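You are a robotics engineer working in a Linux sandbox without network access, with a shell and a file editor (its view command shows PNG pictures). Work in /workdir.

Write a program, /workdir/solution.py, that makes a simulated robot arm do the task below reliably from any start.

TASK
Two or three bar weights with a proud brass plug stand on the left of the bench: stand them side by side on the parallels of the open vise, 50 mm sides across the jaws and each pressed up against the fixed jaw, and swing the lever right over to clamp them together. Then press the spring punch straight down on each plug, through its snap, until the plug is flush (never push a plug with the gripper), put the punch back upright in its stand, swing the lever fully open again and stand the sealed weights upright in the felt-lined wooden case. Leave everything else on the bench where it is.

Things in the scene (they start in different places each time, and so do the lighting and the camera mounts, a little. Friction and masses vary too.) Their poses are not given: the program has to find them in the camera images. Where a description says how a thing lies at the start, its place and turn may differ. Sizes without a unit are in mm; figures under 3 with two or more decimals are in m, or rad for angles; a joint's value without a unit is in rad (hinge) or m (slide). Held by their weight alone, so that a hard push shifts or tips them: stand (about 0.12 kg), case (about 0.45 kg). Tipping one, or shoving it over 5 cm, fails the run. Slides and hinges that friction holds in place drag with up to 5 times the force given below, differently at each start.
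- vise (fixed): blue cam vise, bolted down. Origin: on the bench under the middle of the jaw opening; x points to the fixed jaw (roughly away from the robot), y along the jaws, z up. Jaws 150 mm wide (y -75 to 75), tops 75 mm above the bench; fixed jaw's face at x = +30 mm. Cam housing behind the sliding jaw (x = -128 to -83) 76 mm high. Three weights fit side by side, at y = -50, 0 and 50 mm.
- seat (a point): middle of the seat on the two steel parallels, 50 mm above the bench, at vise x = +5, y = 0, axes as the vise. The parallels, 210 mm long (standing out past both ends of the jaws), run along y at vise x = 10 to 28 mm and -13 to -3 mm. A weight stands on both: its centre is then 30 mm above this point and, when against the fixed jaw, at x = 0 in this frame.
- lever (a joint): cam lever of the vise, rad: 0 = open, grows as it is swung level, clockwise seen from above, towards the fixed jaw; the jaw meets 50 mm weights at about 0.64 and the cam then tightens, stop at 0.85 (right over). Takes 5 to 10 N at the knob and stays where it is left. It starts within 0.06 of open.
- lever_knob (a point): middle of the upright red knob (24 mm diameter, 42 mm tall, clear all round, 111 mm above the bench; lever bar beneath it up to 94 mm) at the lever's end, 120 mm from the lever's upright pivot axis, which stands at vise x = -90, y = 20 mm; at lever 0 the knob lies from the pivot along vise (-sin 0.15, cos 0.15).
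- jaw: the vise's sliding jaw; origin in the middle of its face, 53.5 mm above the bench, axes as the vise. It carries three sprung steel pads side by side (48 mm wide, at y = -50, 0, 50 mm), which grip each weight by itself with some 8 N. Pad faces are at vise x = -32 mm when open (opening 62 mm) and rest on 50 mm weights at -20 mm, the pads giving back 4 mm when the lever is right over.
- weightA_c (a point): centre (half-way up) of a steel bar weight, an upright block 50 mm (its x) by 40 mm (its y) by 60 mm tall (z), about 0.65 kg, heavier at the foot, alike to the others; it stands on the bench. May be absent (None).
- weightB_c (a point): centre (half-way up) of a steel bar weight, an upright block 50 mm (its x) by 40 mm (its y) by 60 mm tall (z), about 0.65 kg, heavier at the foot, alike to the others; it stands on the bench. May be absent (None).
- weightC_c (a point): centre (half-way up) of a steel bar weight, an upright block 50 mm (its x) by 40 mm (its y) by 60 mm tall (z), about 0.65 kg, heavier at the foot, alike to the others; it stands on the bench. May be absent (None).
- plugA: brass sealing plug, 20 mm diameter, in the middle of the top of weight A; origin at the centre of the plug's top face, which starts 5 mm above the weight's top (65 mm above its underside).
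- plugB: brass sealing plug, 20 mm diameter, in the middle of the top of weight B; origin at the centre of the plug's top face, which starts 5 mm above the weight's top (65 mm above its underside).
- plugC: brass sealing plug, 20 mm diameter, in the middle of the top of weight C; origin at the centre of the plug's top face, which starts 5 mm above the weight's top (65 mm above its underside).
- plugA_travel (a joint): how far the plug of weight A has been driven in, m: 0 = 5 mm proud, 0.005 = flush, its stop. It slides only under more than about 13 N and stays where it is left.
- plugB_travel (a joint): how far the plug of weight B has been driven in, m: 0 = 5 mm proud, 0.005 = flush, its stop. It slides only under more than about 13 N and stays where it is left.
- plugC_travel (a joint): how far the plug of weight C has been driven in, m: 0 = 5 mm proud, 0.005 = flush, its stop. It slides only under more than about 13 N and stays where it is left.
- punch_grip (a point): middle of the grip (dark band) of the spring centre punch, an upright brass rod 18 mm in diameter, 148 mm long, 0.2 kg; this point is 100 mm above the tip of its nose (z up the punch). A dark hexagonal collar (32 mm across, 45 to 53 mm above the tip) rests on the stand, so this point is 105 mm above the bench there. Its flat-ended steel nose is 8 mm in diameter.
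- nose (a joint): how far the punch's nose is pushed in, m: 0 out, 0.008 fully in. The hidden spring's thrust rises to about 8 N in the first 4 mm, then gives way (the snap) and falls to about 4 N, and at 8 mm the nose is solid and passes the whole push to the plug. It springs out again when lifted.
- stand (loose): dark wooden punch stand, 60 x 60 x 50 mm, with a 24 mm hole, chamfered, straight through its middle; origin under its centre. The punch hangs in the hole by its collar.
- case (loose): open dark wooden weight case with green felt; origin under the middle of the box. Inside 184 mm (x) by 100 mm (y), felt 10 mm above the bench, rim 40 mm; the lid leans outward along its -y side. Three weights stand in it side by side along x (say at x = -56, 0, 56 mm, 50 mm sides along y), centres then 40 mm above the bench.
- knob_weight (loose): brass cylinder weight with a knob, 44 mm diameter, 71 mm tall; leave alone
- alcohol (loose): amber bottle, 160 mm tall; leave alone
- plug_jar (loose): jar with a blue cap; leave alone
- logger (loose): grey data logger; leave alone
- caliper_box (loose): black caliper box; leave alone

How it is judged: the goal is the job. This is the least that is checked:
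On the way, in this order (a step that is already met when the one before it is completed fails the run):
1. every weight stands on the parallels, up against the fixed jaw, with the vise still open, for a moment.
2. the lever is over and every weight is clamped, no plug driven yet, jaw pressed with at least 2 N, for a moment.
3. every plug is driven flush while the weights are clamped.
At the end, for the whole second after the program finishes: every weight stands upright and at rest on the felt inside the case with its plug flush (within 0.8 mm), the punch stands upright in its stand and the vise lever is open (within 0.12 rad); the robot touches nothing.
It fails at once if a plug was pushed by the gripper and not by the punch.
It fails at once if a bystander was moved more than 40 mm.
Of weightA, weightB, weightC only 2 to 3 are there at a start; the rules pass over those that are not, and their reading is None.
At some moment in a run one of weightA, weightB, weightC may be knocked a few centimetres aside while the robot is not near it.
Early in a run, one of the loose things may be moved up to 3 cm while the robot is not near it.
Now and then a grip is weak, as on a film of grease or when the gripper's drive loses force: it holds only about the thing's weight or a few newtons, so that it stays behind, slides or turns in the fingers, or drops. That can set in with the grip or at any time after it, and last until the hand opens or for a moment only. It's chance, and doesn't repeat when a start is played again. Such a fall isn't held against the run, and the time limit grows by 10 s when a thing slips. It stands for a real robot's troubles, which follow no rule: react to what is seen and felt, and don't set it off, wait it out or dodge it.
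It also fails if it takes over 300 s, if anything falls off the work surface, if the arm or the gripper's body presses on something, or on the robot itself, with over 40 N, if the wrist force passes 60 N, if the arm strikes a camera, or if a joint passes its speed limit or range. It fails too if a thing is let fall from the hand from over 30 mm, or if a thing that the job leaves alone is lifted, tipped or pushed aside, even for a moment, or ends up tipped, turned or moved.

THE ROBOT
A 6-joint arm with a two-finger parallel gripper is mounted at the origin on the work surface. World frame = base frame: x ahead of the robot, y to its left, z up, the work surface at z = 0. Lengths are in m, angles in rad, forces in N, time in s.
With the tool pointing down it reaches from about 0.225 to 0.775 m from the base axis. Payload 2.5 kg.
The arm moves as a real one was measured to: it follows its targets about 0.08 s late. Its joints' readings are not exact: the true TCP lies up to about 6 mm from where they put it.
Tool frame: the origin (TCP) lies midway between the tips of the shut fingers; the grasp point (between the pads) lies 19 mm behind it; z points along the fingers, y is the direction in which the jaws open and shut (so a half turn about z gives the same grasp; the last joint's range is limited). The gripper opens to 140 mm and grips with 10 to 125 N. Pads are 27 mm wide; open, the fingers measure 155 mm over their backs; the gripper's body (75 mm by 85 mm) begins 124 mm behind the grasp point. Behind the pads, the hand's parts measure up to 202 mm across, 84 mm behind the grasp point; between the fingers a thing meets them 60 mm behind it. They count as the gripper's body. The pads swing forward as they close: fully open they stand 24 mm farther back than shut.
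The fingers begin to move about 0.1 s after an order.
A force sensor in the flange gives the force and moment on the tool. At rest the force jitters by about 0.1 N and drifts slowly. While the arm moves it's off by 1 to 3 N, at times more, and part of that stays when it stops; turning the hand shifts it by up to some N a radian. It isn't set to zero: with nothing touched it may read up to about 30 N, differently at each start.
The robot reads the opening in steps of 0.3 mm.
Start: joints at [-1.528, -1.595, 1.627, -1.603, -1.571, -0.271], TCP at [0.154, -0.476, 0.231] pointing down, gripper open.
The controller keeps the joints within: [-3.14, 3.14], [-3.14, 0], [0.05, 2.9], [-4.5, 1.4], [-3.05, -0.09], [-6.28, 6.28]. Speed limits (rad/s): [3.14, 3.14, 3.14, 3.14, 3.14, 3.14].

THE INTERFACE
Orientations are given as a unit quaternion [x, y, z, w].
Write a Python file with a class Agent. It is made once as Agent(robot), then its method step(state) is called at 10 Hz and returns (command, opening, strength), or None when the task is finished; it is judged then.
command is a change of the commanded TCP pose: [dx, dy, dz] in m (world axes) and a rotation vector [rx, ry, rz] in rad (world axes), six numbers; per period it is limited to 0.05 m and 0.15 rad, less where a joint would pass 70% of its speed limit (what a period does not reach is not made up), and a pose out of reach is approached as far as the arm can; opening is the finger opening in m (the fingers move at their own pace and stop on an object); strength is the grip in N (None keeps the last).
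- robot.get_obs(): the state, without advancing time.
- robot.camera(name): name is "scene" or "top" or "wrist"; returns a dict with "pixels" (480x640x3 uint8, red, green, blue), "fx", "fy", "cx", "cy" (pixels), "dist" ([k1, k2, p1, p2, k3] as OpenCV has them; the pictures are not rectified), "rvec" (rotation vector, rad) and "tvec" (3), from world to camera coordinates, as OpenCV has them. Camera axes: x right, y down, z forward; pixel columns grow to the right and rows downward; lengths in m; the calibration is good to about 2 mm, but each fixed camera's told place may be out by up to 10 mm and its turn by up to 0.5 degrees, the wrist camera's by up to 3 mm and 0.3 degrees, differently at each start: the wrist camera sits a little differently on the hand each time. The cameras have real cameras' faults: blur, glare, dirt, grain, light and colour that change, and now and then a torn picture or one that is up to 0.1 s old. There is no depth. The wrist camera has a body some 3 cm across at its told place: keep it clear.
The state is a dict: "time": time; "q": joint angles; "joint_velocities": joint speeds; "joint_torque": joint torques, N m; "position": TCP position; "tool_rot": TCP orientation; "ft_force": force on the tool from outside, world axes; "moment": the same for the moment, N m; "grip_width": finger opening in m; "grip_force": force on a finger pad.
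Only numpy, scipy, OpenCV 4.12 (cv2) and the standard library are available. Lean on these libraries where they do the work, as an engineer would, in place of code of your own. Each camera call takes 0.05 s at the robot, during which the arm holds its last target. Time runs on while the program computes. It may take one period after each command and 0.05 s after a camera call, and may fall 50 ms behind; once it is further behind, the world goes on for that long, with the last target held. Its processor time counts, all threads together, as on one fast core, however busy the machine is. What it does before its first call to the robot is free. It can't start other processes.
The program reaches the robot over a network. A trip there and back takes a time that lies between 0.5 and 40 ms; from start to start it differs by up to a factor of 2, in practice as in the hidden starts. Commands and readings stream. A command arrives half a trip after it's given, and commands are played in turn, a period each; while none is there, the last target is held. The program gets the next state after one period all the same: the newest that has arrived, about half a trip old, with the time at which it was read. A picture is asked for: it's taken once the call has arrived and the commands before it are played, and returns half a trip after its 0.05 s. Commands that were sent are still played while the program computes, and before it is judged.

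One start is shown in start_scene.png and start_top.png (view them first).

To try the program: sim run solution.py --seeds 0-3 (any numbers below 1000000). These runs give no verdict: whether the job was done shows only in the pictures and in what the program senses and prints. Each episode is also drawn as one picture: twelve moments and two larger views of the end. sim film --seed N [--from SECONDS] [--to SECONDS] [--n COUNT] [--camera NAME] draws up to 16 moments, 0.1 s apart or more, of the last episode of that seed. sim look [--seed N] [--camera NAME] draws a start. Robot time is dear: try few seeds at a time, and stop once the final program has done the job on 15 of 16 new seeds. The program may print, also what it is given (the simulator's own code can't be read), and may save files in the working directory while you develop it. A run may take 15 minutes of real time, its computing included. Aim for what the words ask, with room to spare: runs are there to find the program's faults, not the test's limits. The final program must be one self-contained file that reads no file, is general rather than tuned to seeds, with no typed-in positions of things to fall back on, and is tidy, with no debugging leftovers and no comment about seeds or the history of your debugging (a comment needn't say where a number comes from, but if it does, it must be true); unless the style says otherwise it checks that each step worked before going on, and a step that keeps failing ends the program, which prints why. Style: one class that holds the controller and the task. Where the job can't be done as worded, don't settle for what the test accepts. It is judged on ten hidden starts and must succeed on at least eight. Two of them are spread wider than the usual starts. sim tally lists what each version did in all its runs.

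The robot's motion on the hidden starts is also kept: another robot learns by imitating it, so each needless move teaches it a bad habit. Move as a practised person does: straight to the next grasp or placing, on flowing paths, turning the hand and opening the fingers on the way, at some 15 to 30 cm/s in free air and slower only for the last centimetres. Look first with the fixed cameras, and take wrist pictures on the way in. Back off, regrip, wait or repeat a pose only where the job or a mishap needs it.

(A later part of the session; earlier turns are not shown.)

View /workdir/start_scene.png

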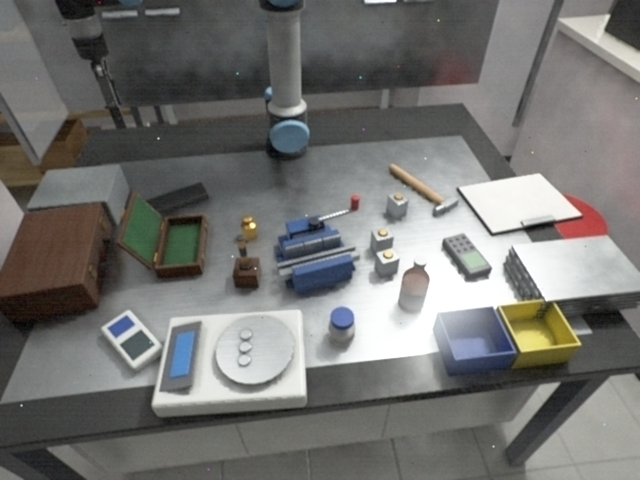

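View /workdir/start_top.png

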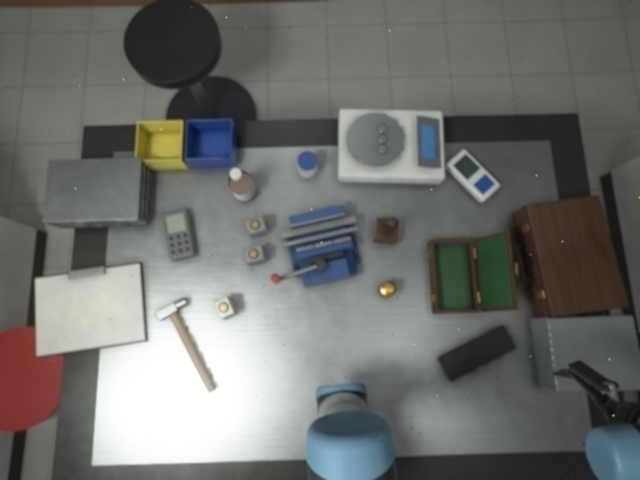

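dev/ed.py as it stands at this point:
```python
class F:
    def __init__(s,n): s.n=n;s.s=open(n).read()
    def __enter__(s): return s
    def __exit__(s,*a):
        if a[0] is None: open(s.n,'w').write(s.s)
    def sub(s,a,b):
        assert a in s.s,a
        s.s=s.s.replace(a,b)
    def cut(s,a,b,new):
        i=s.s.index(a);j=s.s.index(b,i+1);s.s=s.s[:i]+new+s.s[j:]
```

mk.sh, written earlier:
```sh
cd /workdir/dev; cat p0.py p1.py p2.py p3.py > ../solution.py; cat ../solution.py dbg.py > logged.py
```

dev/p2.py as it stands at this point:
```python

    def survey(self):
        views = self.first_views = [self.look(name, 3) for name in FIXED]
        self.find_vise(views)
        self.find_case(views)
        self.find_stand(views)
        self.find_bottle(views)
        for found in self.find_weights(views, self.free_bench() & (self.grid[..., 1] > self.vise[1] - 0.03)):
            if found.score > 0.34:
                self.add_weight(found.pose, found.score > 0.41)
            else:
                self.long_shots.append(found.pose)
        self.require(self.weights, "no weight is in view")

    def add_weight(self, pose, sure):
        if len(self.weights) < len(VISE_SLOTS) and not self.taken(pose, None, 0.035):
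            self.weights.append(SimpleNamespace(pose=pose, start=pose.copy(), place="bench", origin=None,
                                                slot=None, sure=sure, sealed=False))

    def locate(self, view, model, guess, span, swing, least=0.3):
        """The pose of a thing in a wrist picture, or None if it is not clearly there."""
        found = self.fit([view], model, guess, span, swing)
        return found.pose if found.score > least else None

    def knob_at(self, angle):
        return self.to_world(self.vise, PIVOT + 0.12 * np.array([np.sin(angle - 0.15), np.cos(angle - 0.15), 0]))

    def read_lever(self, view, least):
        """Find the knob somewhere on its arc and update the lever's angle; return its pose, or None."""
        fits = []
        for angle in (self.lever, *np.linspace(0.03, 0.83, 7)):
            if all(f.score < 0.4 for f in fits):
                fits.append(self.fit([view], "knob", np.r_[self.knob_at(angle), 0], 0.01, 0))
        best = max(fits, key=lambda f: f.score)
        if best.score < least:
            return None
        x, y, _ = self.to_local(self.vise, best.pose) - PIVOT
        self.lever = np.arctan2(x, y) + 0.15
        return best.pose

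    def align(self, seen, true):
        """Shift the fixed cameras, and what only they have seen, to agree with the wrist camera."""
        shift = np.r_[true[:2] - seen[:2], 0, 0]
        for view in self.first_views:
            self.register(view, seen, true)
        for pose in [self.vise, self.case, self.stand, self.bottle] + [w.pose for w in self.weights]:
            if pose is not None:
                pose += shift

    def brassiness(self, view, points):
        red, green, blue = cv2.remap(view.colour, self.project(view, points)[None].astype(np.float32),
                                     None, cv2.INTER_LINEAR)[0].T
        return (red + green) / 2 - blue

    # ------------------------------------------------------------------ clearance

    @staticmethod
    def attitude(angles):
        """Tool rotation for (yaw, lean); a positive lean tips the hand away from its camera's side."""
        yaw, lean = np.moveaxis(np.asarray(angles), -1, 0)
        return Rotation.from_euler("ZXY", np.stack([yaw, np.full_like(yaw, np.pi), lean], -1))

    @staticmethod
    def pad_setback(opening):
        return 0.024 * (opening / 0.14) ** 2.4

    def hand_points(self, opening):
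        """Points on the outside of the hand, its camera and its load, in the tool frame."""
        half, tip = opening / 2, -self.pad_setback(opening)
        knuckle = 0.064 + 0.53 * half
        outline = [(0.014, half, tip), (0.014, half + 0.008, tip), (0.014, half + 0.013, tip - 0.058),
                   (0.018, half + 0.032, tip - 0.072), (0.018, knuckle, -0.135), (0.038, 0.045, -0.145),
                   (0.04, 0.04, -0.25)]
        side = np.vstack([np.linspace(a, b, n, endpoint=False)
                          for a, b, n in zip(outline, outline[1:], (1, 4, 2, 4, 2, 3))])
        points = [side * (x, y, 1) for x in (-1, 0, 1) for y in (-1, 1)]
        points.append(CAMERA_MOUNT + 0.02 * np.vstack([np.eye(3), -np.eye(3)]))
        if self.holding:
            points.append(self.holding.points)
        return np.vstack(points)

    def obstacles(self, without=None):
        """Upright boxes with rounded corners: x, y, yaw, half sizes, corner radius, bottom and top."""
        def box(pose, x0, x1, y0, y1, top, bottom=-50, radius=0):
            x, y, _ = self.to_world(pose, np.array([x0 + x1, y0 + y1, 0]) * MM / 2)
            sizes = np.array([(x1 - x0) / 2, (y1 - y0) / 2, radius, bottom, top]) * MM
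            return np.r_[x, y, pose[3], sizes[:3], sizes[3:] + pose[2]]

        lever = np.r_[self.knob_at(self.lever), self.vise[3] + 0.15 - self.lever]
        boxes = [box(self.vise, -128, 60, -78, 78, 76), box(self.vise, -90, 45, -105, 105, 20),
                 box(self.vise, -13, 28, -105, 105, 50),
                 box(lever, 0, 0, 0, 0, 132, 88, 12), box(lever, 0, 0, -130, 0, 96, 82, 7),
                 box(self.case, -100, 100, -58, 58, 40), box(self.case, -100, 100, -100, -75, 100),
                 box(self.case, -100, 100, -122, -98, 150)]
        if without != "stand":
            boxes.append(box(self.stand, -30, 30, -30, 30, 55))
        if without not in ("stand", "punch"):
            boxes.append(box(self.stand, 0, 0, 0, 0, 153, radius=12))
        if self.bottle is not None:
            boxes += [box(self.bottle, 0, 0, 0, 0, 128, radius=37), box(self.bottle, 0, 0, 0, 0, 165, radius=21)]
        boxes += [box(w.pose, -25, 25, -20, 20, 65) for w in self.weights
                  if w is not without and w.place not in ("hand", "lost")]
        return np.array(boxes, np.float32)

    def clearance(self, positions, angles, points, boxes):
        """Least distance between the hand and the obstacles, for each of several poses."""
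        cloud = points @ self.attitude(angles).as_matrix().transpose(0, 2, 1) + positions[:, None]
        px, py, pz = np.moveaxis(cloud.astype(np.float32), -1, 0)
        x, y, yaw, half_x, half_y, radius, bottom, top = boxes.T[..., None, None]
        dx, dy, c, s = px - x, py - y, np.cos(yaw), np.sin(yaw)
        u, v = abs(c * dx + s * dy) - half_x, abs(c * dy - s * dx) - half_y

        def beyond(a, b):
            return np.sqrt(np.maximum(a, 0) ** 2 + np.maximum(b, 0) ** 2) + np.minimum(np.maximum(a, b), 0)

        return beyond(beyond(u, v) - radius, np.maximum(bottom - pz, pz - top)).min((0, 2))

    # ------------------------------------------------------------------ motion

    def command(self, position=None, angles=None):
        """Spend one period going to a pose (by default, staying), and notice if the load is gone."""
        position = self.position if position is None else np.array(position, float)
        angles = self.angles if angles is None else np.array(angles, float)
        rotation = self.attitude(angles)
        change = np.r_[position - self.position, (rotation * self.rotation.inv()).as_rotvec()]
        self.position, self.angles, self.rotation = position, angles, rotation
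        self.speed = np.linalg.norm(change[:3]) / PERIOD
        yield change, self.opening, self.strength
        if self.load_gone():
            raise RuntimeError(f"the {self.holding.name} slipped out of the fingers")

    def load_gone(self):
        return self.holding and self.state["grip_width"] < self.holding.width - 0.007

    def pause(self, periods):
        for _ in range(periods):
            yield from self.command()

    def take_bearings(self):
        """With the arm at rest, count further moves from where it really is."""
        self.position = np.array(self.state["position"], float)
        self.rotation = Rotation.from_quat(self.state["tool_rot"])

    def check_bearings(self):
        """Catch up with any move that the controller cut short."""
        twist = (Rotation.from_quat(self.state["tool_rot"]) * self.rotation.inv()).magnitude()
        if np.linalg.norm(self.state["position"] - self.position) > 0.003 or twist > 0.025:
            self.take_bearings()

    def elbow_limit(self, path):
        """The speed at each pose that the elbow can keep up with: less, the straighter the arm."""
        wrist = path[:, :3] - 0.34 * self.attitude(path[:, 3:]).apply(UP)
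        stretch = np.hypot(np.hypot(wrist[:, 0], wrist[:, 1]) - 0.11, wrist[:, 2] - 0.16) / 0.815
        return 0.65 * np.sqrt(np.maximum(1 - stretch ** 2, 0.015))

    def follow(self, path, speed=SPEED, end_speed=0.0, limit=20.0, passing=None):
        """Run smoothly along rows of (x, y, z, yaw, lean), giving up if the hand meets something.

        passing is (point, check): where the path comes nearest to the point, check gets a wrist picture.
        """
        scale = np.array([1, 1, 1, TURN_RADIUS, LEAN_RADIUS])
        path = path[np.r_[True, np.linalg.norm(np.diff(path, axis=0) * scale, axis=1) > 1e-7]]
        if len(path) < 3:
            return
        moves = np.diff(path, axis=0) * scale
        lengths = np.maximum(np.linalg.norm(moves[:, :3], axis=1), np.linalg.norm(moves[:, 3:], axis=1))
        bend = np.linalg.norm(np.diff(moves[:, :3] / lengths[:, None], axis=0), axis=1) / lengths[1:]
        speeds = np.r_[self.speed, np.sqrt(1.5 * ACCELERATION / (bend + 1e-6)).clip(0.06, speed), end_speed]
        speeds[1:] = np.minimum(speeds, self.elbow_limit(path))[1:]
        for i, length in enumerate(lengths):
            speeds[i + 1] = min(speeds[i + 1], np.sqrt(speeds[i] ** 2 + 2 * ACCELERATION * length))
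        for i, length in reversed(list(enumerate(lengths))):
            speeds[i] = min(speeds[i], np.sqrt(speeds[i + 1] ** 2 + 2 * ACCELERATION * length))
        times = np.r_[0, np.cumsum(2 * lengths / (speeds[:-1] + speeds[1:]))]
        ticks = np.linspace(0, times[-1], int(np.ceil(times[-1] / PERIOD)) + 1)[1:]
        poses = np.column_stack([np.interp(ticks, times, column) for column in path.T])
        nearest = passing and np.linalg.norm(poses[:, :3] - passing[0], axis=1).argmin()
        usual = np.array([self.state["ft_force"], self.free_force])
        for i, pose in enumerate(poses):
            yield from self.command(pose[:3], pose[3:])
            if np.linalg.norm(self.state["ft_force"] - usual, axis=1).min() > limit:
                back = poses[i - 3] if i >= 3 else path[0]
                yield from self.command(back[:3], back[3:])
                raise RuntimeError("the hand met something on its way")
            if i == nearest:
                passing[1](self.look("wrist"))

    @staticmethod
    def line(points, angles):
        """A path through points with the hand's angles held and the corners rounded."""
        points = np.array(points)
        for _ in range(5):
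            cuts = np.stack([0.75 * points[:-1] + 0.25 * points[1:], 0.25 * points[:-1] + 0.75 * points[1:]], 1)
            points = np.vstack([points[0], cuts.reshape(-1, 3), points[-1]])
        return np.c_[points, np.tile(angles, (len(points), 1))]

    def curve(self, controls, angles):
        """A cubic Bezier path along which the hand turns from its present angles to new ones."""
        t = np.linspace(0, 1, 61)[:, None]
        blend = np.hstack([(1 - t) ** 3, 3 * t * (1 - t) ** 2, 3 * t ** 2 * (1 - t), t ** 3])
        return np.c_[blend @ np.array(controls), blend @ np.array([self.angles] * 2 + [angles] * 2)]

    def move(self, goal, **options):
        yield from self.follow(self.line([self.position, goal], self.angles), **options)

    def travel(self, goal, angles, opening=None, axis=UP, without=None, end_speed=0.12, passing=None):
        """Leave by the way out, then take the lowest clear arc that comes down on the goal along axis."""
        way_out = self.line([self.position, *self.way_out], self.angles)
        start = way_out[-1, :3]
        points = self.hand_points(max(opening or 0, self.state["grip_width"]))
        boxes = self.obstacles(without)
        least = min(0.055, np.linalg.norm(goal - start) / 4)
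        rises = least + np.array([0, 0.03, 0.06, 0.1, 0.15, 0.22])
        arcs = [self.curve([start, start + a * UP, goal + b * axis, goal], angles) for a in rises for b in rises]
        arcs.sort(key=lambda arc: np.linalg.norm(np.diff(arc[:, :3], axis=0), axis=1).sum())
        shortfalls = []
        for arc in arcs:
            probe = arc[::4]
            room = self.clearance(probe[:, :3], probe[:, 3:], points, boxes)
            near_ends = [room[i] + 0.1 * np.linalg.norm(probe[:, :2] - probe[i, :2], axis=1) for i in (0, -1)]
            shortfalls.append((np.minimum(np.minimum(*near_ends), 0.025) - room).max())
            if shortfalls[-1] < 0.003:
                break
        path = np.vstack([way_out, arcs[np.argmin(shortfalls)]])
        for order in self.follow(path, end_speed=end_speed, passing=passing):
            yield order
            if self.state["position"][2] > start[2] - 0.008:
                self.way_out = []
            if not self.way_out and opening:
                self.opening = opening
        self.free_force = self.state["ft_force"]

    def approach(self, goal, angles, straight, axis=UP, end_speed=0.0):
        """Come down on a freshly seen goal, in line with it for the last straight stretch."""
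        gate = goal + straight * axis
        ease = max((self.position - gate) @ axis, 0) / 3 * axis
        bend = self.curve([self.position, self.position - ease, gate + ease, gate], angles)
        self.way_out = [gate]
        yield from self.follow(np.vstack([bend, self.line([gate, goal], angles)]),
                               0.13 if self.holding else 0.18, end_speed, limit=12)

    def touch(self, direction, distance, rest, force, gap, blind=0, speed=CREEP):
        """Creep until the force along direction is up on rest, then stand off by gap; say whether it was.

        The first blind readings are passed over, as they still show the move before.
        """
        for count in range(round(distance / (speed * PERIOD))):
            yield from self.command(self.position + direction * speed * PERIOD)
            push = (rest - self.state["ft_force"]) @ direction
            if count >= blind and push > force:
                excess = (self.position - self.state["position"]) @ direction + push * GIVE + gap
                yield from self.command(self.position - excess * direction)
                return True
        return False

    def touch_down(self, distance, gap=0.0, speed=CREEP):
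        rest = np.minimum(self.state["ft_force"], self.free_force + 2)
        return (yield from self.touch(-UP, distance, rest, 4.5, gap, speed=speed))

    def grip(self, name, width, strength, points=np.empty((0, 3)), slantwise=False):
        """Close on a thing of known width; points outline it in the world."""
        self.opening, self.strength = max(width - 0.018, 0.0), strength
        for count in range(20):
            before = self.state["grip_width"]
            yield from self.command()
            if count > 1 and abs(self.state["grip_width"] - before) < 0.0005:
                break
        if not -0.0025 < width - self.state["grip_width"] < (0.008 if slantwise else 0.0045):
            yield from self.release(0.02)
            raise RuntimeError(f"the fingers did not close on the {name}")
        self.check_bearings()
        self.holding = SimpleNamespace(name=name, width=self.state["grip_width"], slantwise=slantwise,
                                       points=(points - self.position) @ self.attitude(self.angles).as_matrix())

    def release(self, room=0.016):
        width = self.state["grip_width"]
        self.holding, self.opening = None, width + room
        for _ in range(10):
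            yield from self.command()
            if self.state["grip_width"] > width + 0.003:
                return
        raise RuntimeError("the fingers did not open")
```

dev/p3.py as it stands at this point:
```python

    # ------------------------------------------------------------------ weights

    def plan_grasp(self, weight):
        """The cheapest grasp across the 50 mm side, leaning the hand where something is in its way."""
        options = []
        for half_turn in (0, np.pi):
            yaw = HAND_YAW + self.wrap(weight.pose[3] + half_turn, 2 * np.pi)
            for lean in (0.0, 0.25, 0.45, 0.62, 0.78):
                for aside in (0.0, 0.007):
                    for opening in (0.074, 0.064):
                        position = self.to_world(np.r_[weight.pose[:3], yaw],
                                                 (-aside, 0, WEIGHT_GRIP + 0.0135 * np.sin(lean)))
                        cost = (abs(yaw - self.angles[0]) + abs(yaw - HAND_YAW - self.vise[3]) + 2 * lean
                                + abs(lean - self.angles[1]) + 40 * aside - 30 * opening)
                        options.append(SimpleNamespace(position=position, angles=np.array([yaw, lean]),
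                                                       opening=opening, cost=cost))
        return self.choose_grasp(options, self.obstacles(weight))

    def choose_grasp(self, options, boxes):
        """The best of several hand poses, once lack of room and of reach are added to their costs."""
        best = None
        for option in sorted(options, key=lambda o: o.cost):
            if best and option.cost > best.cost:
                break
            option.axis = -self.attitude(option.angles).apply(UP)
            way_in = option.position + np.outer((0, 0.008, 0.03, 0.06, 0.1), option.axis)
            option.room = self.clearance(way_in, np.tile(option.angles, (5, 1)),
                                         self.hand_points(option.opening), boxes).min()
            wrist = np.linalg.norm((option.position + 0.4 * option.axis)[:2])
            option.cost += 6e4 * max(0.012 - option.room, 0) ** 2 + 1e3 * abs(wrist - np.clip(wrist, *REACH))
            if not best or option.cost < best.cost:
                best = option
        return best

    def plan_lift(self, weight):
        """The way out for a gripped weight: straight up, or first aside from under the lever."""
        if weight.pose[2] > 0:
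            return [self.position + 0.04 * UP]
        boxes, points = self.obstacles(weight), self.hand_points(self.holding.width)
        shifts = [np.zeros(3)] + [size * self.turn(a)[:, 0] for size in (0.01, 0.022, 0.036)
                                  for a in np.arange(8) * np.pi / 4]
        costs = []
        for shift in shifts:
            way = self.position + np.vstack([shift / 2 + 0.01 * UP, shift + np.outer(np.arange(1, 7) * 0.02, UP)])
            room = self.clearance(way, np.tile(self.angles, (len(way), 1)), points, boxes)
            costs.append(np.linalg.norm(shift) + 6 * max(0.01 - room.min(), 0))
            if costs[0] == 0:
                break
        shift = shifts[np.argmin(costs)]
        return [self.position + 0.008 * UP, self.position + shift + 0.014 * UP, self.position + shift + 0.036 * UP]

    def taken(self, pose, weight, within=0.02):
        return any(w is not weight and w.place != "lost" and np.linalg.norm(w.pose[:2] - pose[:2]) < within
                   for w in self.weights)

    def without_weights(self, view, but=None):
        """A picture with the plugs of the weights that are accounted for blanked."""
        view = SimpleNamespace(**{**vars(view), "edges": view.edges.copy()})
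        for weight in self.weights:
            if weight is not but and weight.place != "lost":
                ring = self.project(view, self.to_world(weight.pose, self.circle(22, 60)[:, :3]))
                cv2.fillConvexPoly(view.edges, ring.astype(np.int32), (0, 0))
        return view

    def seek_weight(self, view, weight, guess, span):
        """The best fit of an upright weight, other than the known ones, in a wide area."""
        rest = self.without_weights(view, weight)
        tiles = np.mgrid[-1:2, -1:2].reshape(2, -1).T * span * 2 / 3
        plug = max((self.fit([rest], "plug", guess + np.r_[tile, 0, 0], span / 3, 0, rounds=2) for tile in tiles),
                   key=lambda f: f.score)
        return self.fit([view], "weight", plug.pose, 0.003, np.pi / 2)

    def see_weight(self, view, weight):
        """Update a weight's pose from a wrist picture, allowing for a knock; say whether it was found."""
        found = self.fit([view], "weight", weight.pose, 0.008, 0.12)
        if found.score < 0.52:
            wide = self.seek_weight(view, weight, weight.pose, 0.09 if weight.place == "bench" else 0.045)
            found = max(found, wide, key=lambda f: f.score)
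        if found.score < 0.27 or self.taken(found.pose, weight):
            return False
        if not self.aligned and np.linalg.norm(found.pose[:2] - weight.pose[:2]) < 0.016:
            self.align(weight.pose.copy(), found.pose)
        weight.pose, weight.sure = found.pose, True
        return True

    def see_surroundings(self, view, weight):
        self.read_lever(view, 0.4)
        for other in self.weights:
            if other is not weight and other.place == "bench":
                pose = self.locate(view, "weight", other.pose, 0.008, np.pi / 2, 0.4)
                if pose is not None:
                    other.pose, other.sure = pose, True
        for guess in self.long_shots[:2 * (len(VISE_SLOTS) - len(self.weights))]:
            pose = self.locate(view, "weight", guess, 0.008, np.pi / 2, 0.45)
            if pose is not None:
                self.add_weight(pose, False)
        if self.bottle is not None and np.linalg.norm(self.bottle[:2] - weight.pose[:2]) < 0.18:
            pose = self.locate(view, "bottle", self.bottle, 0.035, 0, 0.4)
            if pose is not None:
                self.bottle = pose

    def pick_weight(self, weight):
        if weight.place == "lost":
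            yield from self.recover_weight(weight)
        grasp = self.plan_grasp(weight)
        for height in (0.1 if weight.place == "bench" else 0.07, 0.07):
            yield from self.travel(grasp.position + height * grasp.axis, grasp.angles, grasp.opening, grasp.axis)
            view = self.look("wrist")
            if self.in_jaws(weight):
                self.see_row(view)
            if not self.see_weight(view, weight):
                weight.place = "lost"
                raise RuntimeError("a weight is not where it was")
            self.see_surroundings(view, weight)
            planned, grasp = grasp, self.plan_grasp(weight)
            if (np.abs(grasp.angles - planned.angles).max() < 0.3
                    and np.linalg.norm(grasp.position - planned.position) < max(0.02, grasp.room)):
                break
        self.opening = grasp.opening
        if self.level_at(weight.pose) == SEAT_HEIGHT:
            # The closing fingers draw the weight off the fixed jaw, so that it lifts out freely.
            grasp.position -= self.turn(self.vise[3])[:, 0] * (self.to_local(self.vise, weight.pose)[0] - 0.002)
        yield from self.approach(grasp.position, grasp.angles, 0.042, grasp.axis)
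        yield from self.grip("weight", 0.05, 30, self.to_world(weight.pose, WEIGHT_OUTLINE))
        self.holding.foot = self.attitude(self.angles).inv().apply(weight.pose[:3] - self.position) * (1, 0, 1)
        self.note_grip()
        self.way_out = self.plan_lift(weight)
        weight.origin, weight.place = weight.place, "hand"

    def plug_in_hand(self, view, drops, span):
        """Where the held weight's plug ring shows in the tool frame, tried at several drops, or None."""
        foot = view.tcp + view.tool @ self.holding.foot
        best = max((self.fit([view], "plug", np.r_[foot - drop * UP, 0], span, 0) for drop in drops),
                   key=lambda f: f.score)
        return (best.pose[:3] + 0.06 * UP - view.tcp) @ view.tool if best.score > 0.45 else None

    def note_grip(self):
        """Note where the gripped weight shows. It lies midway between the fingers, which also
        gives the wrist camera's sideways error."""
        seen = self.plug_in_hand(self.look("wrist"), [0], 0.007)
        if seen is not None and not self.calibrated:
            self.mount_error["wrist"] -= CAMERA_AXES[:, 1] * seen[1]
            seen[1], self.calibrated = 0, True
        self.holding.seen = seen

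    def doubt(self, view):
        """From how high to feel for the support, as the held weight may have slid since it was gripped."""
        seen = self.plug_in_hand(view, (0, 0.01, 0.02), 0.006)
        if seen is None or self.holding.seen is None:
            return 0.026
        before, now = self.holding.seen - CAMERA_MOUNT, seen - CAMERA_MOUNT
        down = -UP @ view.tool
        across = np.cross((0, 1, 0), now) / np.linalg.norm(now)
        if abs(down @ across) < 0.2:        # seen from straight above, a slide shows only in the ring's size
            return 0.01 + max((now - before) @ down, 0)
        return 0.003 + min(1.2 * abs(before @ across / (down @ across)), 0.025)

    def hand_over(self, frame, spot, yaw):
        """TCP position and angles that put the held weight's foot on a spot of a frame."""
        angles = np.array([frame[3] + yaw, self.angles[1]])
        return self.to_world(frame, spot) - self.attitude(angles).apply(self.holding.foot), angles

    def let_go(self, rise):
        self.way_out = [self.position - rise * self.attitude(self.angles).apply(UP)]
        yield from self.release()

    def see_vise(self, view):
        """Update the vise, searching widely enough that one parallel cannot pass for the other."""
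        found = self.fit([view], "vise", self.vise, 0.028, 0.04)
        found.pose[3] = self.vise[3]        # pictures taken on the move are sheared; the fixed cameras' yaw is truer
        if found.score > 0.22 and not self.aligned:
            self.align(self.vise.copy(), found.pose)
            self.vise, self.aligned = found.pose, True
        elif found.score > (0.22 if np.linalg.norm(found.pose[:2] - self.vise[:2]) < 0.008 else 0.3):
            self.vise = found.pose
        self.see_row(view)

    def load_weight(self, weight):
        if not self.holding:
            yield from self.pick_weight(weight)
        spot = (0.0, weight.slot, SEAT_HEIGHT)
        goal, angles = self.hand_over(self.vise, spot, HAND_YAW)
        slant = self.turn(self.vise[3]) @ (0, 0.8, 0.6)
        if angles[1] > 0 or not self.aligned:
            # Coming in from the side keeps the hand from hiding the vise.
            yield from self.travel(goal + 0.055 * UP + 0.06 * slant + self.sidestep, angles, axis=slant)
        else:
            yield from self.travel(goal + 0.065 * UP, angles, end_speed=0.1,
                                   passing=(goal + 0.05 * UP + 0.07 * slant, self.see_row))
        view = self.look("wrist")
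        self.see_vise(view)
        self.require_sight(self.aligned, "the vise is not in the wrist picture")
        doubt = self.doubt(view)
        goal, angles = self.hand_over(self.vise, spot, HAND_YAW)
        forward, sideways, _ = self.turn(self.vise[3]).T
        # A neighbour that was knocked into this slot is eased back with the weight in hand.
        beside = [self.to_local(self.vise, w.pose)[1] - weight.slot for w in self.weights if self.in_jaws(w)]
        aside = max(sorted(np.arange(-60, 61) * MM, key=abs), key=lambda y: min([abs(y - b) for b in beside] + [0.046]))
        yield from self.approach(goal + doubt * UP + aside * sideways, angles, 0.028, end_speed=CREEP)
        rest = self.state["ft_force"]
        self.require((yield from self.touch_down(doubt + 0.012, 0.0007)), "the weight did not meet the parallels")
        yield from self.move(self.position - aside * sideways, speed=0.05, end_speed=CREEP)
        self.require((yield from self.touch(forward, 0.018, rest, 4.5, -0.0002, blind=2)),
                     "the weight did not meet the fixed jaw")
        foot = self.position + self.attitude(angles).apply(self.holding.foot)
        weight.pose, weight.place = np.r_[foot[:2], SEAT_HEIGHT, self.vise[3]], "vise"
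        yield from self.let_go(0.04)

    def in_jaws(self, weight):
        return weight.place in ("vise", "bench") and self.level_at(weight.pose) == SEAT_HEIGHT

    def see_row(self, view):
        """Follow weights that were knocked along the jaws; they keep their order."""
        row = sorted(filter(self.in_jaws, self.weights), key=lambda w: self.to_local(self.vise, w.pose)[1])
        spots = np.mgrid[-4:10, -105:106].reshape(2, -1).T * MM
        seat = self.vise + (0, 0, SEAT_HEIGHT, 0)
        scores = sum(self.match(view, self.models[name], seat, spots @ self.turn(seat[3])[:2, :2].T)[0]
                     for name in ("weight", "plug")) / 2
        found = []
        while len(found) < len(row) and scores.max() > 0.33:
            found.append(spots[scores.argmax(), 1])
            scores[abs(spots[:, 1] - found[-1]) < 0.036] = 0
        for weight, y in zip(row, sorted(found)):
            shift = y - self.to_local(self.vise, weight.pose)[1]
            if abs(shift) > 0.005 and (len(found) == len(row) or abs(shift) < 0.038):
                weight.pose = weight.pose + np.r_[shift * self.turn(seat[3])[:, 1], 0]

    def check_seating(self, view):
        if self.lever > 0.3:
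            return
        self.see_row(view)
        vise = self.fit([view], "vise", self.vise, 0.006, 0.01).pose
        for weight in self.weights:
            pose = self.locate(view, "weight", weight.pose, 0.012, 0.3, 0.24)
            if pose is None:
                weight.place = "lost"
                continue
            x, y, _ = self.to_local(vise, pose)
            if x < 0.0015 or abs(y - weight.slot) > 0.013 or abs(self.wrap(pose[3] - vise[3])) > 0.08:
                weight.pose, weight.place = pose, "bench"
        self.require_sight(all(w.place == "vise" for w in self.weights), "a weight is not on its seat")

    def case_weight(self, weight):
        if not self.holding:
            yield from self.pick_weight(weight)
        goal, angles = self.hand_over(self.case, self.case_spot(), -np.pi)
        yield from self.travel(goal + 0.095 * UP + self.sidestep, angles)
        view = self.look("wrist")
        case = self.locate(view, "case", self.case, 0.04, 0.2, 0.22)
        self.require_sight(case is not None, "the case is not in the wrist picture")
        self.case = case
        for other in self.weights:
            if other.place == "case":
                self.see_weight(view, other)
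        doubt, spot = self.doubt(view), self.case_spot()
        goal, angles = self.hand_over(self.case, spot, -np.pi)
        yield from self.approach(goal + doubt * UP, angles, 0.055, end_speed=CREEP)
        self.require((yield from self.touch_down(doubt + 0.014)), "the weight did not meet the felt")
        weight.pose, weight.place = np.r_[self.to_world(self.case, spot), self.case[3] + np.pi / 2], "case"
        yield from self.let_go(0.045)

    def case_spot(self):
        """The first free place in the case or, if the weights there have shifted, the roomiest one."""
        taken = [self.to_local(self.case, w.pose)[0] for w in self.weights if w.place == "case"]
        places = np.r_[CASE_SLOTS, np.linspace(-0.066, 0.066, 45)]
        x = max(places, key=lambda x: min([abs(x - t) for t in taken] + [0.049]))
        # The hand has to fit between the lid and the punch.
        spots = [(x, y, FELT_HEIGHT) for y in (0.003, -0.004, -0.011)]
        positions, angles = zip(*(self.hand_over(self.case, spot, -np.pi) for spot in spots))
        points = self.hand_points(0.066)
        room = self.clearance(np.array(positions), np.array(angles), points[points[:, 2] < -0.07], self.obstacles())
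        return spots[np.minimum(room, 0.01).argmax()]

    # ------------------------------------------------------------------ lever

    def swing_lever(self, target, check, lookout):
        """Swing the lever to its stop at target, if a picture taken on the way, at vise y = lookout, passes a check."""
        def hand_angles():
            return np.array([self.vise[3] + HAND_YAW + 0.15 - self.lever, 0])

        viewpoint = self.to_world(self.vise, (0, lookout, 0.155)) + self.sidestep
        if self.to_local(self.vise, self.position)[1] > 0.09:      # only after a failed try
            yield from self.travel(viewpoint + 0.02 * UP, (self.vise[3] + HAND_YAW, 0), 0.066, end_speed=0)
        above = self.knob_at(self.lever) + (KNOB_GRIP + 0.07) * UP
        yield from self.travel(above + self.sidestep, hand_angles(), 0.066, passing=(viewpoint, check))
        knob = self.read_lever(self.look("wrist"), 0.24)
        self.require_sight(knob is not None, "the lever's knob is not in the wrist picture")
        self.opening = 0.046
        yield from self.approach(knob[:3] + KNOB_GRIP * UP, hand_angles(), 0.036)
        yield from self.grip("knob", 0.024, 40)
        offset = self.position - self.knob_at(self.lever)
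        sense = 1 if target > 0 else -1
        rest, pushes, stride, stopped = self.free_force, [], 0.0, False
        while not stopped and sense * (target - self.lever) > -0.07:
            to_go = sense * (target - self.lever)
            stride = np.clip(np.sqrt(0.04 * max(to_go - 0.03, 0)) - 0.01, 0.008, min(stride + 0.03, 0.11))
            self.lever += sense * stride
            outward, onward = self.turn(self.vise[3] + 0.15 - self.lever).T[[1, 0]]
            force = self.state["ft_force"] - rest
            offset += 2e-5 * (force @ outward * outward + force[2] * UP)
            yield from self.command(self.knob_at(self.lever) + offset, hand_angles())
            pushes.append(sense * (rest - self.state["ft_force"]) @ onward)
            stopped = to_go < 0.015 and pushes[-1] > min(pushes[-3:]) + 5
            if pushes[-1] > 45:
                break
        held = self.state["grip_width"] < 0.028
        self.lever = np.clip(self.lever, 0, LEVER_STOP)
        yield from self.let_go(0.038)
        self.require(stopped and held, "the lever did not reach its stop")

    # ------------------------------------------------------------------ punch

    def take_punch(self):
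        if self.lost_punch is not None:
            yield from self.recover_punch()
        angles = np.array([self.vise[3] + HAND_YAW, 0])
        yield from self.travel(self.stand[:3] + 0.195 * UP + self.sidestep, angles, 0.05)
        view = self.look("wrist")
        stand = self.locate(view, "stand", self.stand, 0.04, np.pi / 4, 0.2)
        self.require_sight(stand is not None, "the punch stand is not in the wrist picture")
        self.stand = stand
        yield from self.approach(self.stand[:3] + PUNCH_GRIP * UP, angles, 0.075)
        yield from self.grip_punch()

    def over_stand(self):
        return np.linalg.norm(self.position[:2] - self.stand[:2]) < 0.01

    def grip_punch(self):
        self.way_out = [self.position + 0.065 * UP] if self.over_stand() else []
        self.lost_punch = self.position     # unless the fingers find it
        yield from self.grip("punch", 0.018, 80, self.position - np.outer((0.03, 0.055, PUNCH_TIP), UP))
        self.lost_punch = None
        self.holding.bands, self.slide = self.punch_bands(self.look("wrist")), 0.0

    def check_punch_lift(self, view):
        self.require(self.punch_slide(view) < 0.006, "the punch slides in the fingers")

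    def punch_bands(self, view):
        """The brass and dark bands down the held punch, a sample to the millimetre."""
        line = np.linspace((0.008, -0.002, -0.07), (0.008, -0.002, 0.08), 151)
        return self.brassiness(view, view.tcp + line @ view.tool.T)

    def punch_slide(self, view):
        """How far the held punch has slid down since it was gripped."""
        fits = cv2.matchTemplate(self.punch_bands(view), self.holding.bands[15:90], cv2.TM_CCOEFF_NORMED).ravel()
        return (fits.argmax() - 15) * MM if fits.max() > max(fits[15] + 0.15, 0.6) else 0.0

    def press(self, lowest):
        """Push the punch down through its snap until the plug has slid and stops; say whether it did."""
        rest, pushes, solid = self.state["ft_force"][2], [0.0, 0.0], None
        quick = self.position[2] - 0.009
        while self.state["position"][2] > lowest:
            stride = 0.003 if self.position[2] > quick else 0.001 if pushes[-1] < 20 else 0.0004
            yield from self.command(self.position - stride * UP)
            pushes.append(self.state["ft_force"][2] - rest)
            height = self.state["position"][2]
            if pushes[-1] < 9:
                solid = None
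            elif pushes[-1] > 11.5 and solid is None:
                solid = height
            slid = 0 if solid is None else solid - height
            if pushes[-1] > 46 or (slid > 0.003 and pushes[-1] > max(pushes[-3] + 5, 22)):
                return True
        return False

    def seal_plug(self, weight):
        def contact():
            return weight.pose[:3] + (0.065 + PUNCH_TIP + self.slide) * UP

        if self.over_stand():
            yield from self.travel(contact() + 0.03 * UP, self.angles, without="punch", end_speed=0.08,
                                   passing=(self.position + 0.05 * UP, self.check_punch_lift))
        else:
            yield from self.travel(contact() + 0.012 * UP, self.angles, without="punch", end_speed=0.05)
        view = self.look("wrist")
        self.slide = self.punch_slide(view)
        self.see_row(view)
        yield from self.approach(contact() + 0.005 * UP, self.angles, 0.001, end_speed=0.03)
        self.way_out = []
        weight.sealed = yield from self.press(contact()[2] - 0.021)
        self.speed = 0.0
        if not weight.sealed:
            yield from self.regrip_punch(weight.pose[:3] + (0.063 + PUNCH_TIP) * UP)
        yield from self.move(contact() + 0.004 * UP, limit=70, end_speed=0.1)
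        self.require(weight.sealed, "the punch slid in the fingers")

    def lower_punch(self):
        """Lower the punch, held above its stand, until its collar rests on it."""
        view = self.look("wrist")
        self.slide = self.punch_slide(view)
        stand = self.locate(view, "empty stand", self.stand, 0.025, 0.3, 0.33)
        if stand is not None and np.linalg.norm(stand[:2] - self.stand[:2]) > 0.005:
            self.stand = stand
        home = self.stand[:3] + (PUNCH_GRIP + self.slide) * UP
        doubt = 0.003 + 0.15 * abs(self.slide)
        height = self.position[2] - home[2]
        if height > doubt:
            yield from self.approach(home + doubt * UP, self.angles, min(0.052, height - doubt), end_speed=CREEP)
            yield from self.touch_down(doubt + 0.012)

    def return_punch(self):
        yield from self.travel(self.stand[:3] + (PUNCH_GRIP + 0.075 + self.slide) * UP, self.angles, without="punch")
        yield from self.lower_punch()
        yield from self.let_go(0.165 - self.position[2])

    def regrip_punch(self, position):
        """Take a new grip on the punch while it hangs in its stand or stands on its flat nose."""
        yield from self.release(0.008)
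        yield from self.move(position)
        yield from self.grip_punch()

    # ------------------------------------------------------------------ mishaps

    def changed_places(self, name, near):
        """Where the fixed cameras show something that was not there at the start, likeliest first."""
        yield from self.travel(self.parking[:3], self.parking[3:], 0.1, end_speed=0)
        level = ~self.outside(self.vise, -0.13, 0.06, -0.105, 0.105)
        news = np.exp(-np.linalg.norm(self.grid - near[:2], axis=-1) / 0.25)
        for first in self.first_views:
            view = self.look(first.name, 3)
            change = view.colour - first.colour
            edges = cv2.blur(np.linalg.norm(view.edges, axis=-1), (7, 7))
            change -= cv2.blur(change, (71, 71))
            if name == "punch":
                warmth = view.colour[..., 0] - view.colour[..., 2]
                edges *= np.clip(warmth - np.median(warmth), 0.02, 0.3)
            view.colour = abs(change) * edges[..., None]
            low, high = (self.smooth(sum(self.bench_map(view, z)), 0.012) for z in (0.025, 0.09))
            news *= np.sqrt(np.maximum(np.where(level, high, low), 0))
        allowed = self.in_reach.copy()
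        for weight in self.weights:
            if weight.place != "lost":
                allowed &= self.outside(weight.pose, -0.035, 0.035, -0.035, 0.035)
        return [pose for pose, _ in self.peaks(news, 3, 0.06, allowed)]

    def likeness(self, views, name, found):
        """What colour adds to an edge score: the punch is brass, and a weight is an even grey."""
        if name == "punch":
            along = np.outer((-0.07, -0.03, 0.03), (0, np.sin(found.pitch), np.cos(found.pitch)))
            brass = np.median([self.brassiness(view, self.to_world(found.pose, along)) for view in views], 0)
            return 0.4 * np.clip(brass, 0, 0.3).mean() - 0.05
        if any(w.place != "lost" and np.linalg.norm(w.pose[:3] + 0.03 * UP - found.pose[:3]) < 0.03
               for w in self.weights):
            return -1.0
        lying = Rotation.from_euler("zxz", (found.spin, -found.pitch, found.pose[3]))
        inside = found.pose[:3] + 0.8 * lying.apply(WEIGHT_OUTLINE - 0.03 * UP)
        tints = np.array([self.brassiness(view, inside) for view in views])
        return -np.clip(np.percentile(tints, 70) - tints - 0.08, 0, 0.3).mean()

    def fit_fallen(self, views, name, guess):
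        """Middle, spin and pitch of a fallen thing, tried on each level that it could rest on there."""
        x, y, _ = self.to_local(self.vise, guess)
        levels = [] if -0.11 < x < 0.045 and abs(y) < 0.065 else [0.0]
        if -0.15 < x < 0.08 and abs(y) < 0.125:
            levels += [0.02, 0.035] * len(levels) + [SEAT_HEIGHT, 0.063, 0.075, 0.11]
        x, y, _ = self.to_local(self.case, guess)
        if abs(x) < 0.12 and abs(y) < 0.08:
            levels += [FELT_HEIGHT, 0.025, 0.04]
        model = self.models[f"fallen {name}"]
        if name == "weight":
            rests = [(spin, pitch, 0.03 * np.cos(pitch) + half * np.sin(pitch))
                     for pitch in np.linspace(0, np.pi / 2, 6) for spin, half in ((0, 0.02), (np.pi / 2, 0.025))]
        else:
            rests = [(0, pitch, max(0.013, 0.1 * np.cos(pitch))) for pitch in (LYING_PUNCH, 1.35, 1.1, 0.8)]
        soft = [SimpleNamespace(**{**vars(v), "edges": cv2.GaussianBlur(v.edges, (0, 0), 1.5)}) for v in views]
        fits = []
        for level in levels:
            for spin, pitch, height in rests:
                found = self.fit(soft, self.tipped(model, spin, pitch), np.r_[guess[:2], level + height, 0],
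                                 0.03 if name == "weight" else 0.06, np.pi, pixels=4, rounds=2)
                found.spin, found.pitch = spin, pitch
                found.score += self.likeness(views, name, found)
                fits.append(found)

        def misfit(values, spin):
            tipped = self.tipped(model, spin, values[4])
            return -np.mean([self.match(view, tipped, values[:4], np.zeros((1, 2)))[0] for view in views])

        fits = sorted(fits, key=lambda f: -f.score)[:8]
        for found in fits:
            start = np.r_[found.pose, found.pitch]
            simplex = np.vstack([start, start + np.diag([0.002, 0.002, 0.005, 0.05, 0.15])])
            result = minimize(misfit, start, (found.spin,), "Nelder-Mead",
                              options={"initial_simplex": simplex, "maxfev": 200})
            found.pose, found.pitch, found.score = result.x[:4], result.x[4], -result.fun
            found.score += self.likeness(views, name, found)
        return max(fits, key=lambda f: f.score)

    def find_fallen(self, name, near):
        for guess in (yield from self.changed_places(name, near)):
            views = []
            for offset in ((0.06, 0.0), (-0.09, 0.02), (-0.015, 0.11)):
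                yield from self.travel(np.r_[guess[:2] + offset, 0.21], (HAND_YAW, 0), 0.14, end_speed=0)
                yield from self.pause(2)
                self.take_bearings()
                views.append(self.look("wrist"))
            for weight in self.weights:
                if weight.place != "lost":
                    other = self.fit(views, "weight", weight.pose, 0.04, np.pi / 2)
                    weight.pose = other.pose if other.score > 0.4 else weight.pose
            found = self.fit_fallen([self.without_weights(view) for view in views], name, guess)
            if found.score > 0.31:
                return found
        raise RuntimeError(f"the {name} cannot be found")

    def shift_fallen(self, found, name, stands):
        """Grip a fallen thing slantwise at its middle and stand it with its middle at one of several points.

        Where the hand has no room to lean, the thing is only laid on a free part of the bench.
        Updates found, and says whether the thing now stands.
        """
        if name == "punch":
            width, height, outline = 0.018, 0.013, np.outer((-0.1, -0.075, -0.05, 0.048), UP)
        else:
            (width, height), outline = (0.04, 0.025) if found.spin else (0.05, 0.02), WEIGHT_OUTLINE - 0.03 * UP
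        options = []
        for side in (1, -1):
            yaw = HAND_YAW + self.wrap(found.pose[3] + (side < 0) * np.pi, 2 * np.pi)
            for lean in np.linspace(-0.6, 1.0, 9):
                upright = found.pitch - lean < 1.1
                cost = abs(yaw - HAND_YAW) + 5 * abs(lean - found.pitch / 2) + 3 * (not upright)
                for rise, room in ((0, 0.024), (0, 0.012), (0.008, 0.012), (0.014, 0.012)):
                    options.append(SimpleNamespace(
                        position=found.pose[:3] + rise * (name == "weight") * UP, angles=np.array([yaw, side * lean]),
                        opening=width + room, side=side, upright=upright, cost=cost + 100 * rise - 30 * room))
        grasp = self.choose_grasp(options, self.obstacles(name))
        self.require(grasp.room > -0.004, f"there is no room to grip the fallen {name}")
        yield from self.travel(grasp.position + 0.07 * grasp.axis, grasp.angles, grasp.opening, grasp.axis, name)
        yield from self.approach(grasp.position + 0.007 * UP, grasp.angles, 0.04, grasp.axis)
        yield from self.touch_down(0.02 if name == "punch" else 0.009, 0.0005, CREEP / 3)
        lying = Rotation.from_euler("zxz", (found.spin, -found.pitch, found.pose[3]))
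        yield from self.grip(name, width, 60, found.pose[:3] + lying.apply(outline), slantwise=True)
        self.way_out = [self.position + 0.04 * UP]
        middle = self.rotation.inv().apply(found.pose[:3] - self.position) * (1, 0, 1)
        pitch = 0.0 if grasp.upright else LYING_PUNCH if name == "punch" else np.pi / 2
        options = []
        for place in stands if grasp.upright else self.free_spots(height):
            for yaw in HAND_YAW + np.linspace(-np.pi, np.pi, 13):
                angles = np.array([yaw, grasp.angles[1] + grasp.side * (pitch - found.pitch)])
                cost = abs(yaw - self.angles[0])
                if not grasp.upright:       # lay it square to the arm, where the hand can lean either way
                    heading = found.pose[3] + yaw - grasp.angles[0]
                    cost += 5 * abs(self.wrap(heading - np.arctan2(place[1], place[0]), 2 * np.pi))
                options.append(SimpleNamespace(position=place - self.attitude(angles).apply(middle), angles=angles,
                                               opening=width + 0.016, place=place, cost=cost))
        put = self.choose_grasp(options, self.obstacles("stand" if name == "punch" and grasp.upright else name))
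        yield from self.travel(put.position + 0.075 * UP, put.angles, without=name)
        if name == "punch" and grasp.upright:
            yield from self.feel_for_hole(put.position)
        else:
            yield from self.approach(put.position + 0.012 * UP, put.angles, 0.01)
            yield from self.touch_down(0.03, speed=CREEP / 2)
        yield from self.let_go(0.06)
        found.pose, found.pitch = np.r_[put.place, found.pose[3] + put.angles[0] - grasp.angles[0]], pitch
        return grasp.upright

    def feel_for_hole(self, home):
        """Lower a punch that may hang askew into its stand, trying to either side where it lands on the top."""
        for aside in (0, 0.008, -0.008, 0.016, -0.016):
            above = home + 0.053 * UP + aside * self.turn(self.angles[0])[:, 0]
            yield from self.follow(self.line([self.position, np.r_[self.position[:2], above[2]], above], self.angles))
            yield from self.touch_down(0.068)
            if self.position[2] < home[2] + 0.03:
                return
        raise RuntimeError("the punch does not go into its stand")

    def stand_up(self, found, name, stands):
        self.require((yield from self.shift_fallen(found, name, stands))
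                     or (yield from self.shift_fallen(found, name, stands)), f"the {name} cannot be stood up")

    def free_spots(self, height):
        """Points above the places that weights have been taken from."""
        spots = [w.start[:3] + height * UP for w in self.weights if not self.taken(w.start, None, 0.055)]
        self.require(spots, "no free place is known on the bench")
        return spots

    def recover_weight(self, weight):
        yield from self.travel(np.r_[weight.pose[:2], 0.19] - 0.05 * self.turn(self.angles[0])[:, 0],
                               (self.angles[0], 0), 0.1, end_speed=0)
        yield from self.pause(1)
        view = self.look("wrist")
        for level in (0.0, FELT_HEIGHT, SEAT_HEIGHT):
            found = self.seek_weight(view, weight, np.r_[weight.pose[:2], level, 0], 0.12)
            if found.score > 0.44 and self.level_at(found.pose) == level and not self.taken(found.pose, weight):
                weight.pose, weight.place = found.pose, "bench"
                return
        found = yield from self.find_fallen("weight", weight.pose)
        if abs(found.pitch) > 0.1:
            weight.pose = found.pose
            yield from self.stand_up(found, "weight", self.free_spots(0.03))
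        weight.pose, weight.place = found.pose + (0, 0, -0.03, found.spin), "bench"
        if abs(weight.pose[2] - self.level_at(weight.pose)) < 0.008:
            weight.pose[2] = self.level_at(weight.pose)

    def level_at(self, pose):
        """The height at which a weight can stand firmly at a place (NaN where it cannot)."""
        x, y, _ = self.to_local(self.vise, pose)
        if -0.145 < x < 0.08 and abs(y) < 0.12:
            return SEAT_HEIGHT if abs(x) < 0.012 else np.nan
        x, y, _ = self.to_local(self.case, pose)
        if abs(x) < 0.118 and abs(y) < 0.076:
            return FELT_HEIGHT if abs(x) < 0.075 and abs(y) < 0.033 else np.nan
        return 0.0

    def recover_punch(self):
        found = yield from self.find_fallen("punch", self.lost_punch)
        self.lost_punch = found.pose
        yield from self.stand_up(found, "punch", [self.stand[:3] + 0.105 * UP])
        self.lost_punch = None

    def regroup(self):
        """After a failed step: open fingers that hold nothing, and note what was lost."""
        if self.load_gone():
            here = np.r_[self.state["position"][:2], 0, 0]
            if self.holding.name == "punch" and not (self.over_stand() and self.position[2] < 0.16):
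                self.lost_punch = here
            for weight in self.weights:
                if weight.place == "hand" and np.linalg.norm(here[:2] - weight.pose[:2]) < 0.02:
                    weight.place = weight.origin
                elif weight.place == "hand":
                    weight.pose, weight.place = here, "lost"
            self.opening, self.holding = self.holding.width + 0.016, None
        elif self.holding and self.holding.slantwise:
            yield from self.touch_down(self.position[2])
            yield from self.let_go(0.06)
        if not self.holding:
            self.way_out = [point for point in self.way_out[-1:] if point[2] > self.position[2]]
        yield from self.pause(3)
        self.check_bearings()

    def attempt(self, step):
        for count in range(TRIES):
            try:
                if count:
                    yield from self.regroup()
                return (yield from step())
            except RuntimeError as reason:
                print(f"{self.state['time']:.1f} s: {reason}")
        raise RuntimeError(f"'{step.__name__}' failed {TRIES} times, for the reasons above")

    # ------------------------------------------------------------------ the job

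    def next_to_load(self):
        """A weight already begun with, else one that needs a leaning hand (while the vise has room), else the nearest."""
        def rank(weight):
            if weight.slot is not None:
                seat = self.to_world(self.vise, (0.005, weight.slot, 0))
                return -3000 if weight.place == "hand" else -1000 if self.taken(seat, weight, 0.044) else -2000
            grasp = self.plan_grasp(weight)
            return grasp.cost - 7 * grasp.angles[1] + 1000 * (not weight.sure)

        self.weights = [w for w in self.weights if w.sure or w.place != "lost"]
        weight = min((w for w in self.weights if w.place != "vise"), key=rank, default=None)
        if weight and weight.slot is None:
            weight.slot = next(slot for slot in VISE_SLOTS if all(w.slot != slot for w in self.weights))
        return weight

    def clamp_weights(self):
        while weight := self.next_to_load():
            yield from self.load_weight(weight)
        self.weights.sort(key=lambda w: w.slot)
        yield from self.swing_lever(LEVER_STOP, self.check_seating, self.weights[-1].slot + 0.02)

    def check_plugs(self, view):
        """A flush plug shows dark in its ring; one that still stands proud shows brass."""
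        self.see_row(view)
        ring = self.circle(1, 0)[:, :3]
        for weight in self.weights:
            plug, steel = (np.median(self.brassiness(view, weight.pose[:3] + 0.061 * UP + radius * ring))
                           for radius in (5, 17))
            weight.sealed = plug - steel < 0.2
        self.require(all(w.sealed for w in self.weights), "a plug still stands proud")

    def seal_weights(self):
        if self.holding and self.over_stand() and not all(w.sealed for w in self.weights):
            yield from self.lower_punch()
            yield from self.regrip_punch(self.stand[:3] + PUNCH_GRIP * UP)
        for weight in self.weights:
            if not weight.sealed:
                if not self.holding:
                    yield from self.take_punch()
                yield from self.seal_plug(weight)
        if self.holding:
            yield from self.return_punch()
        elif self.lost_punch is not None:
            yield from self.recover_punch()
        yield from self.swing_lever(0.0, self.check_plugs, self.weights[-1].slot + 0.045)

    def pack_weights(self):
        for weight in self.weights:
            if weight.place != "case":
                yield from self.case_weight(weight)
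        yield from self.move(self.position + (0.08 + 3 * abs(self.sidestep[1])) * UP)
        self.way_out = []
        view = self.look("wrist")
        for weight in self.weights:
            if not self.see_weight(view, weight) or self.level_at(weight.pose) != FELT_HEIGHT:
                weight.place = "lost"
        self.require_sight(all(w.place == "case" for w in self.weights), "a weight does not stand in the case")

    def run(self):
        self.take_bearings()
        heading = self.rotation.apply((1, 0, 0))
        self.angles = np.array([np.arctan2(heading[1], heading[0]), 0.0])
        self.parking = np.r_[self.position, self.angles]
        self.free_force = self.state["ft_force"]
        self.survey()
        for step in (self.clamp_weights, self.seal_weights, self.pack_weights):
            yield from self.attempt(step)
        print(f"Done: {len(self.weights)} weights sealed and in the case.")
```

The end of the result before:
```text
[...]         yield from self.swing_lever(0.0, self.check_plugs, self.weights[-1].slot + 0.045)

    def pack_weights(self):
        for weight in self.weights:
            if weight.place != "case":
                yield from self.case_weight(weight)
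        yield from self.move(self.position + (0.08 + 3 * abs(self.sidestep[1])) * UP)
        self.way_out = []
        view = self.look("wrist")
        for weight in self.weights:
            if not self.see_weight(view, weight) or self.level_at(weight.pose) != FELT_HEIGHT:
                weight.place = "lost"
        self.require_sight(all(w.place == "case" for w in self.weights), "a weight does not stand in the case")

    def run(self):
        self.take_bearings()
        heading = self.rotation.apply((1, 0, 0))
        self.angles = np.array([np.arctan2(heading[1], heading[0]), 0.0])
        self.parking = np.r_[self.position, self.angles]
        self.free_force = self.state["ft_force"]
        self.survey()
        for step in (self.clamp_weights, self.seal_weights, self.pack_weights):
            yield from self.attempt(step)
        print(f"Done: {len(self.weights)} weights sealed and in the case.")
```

```bash
cd /workdir/dev; python3 - <<'E'
from ed import F
with F('p2.py') as f:
    f.sub("if found.score > 0.34:","if found.score > 0.34 or len(self.weights) < 2:")
    f.sub('        self.require(self.weights, "no weight is in view")\n','')
with F('p3.py') as f:
    f.cut("        if not self.aligned and np.linalg.norm(found","        weight.pose, weight.sure = found.pose, True","")
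    f.sub('''            if not self.see_weight(view, weight):
                weight.place = "lost"
                raise RuntimeError("a weight is not where it was")
''','''            expected = weight.pose.copy()
            if not self.see_weight(view, weight):
                weight.place = "lost"
                raise RuntimeError("a weight is not where it was")
            seen = weight.pose.copy()
            if not self.aligned and np.linalg.norm(seen[:2] - expected[:2]) < 0.016:
                self.align(expected, seen)
                weight.pose = seen
''')
    f.cut('''                pose = self.locate(view, "weight", other.pose''',"        for guess in self.long",'''                found = self.fit([view], "weight", other.pose, 0.008, np.pi / 2)
                if found.score < 0.3 and np.linalg.norm(other.pose[:2] - weight.pose[:2]) < 0.14:
                    found = self.seek_weight(view, other, other.pose, 0.07)
                if found.score > 0.4 and not self.taken(found.pose, other):
                    other.pose, other.sure = found.pose, True
''')
    f.sub("    def pick_weight(self, weight):\n        if weight.place == \"lost\":\n            yield from self.recover_weight(weight)\n",'''    def reach_for(self, weight):
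        """Head for a weight, look at it on the way down, and return the grasp to take."""
''')
    f.sub('''                break
        self.opening = grasp.opening
''','''                break
        return grasp

    def make_room(self, weight):
        """Take a hemmed-in weight by its other sides and move it a little into the clear."""
        pose = weight.pose
        weight.place = "lost"
        spots = [pose + np.r_[0.032 * self.turn(a)[:, 0], 0] for a in np.arange(8) * np.pi / 4]
        spots = [s for s in spots if self.level_at(s) == 0 and not self.taken(s, weight, 0.066)]
        self.require(spots, "there is no room to grip a weight")
        spot = min(spots, key=lambda s: self.plan_grasp(SimpleNamespace(pose=s)).cost
                   + 30 * np.linalg.norm(s[:2] - weight.start[:2]))
        found = SimpleNamespace(pose=pose + (0, 0, 0.03, -np.pi / 2), spin=np.pi / 2, pitch=0.0)
        yield from self.shift_fallen(found, "weight", [spot[:3] + 0.03 * UP])
        weight.pose, weight.place = found.pose + (0, 0, -0.03, found.spin), "bench"

    def pick_weight(self, weight):
        if weight.place == "lost":
            yield from self.recover_weight(weight)
        grasp = yield from self.reach_for(weight)
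        if grasp.room < 0.002 and weight.pose[2] == 0:
            yield from self.make_room(weight)
            grasp = yield from self.reach_for(weight)
        self.opening = grasp.opening
''')
    f.sub("for yaw in HAND_YAW + np.linspace(-np.pi, np.pi, 13):","for yaw in np.r_[self.angles[0], HAND_YAW + np.linspace(-np.pi, np.pi, 13)]:")
    f.sub('''        if not weight.sealed:
            yield from self.regrip_punch(weight.pose[:3] + (0.063 + PUNCH_TIP) * UP)''','''        if not weight.sealed or self.state["grip_force"] < self.strength / 2:
            yield from self.regrip_punch(weight.pose[:3] + ((0.058 if weight.sealed else 0.063) + PUNCH_TIP) * UP)''')
    f.sub("A weight already begun with, else one that needs a leaning hand (while the vise has room), else the nearest.","A weight already begun with, else one that needs a leaning hand, else the handiest.")
    f.sub("        self.weights.sort(key","        self.require(len(self.weights) >= 2, \"fewer than two weights were found\")\n        self.weights.sort(key")
    f.sub("    def pack_weights(self):\n","    def pack_weights(self):\n")
open('force.py','w').write(open('logged.py').read()[:0])
E
sh mk.sh; cat logged.py - > force.py <<'E'

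Logged = Agent
class Agent(Logged):
    n = 0; p = 0
    def reach_for(s, w):
        g = yield from super().reach_for(w); s.n += 1
        if s.n == 1: g.room = 0
        return g
    def press(s, lowest):
        s.p += 1
        return (yield from super().press(lowest + (0.016 if s.p == 1 else 0)))
E
cd ..; sim run dev/force.py --seeds 31
```

```text
seed 31: ran (81.28 s, 0.64 s of it while the program computed)
  peaks (forces smoothed over 0.04 s; joint_speed as a share of its limit): {'wrist_N': 28.6, 'joint_speed': 0.39}
  printed:
    run file 40
    44.7 s: the punch slid in the fingers
    Done: 3 weights sealed and in the case.
seed 31 drawn, picture: /workdir/pics/film_84_31.png
1 run
```

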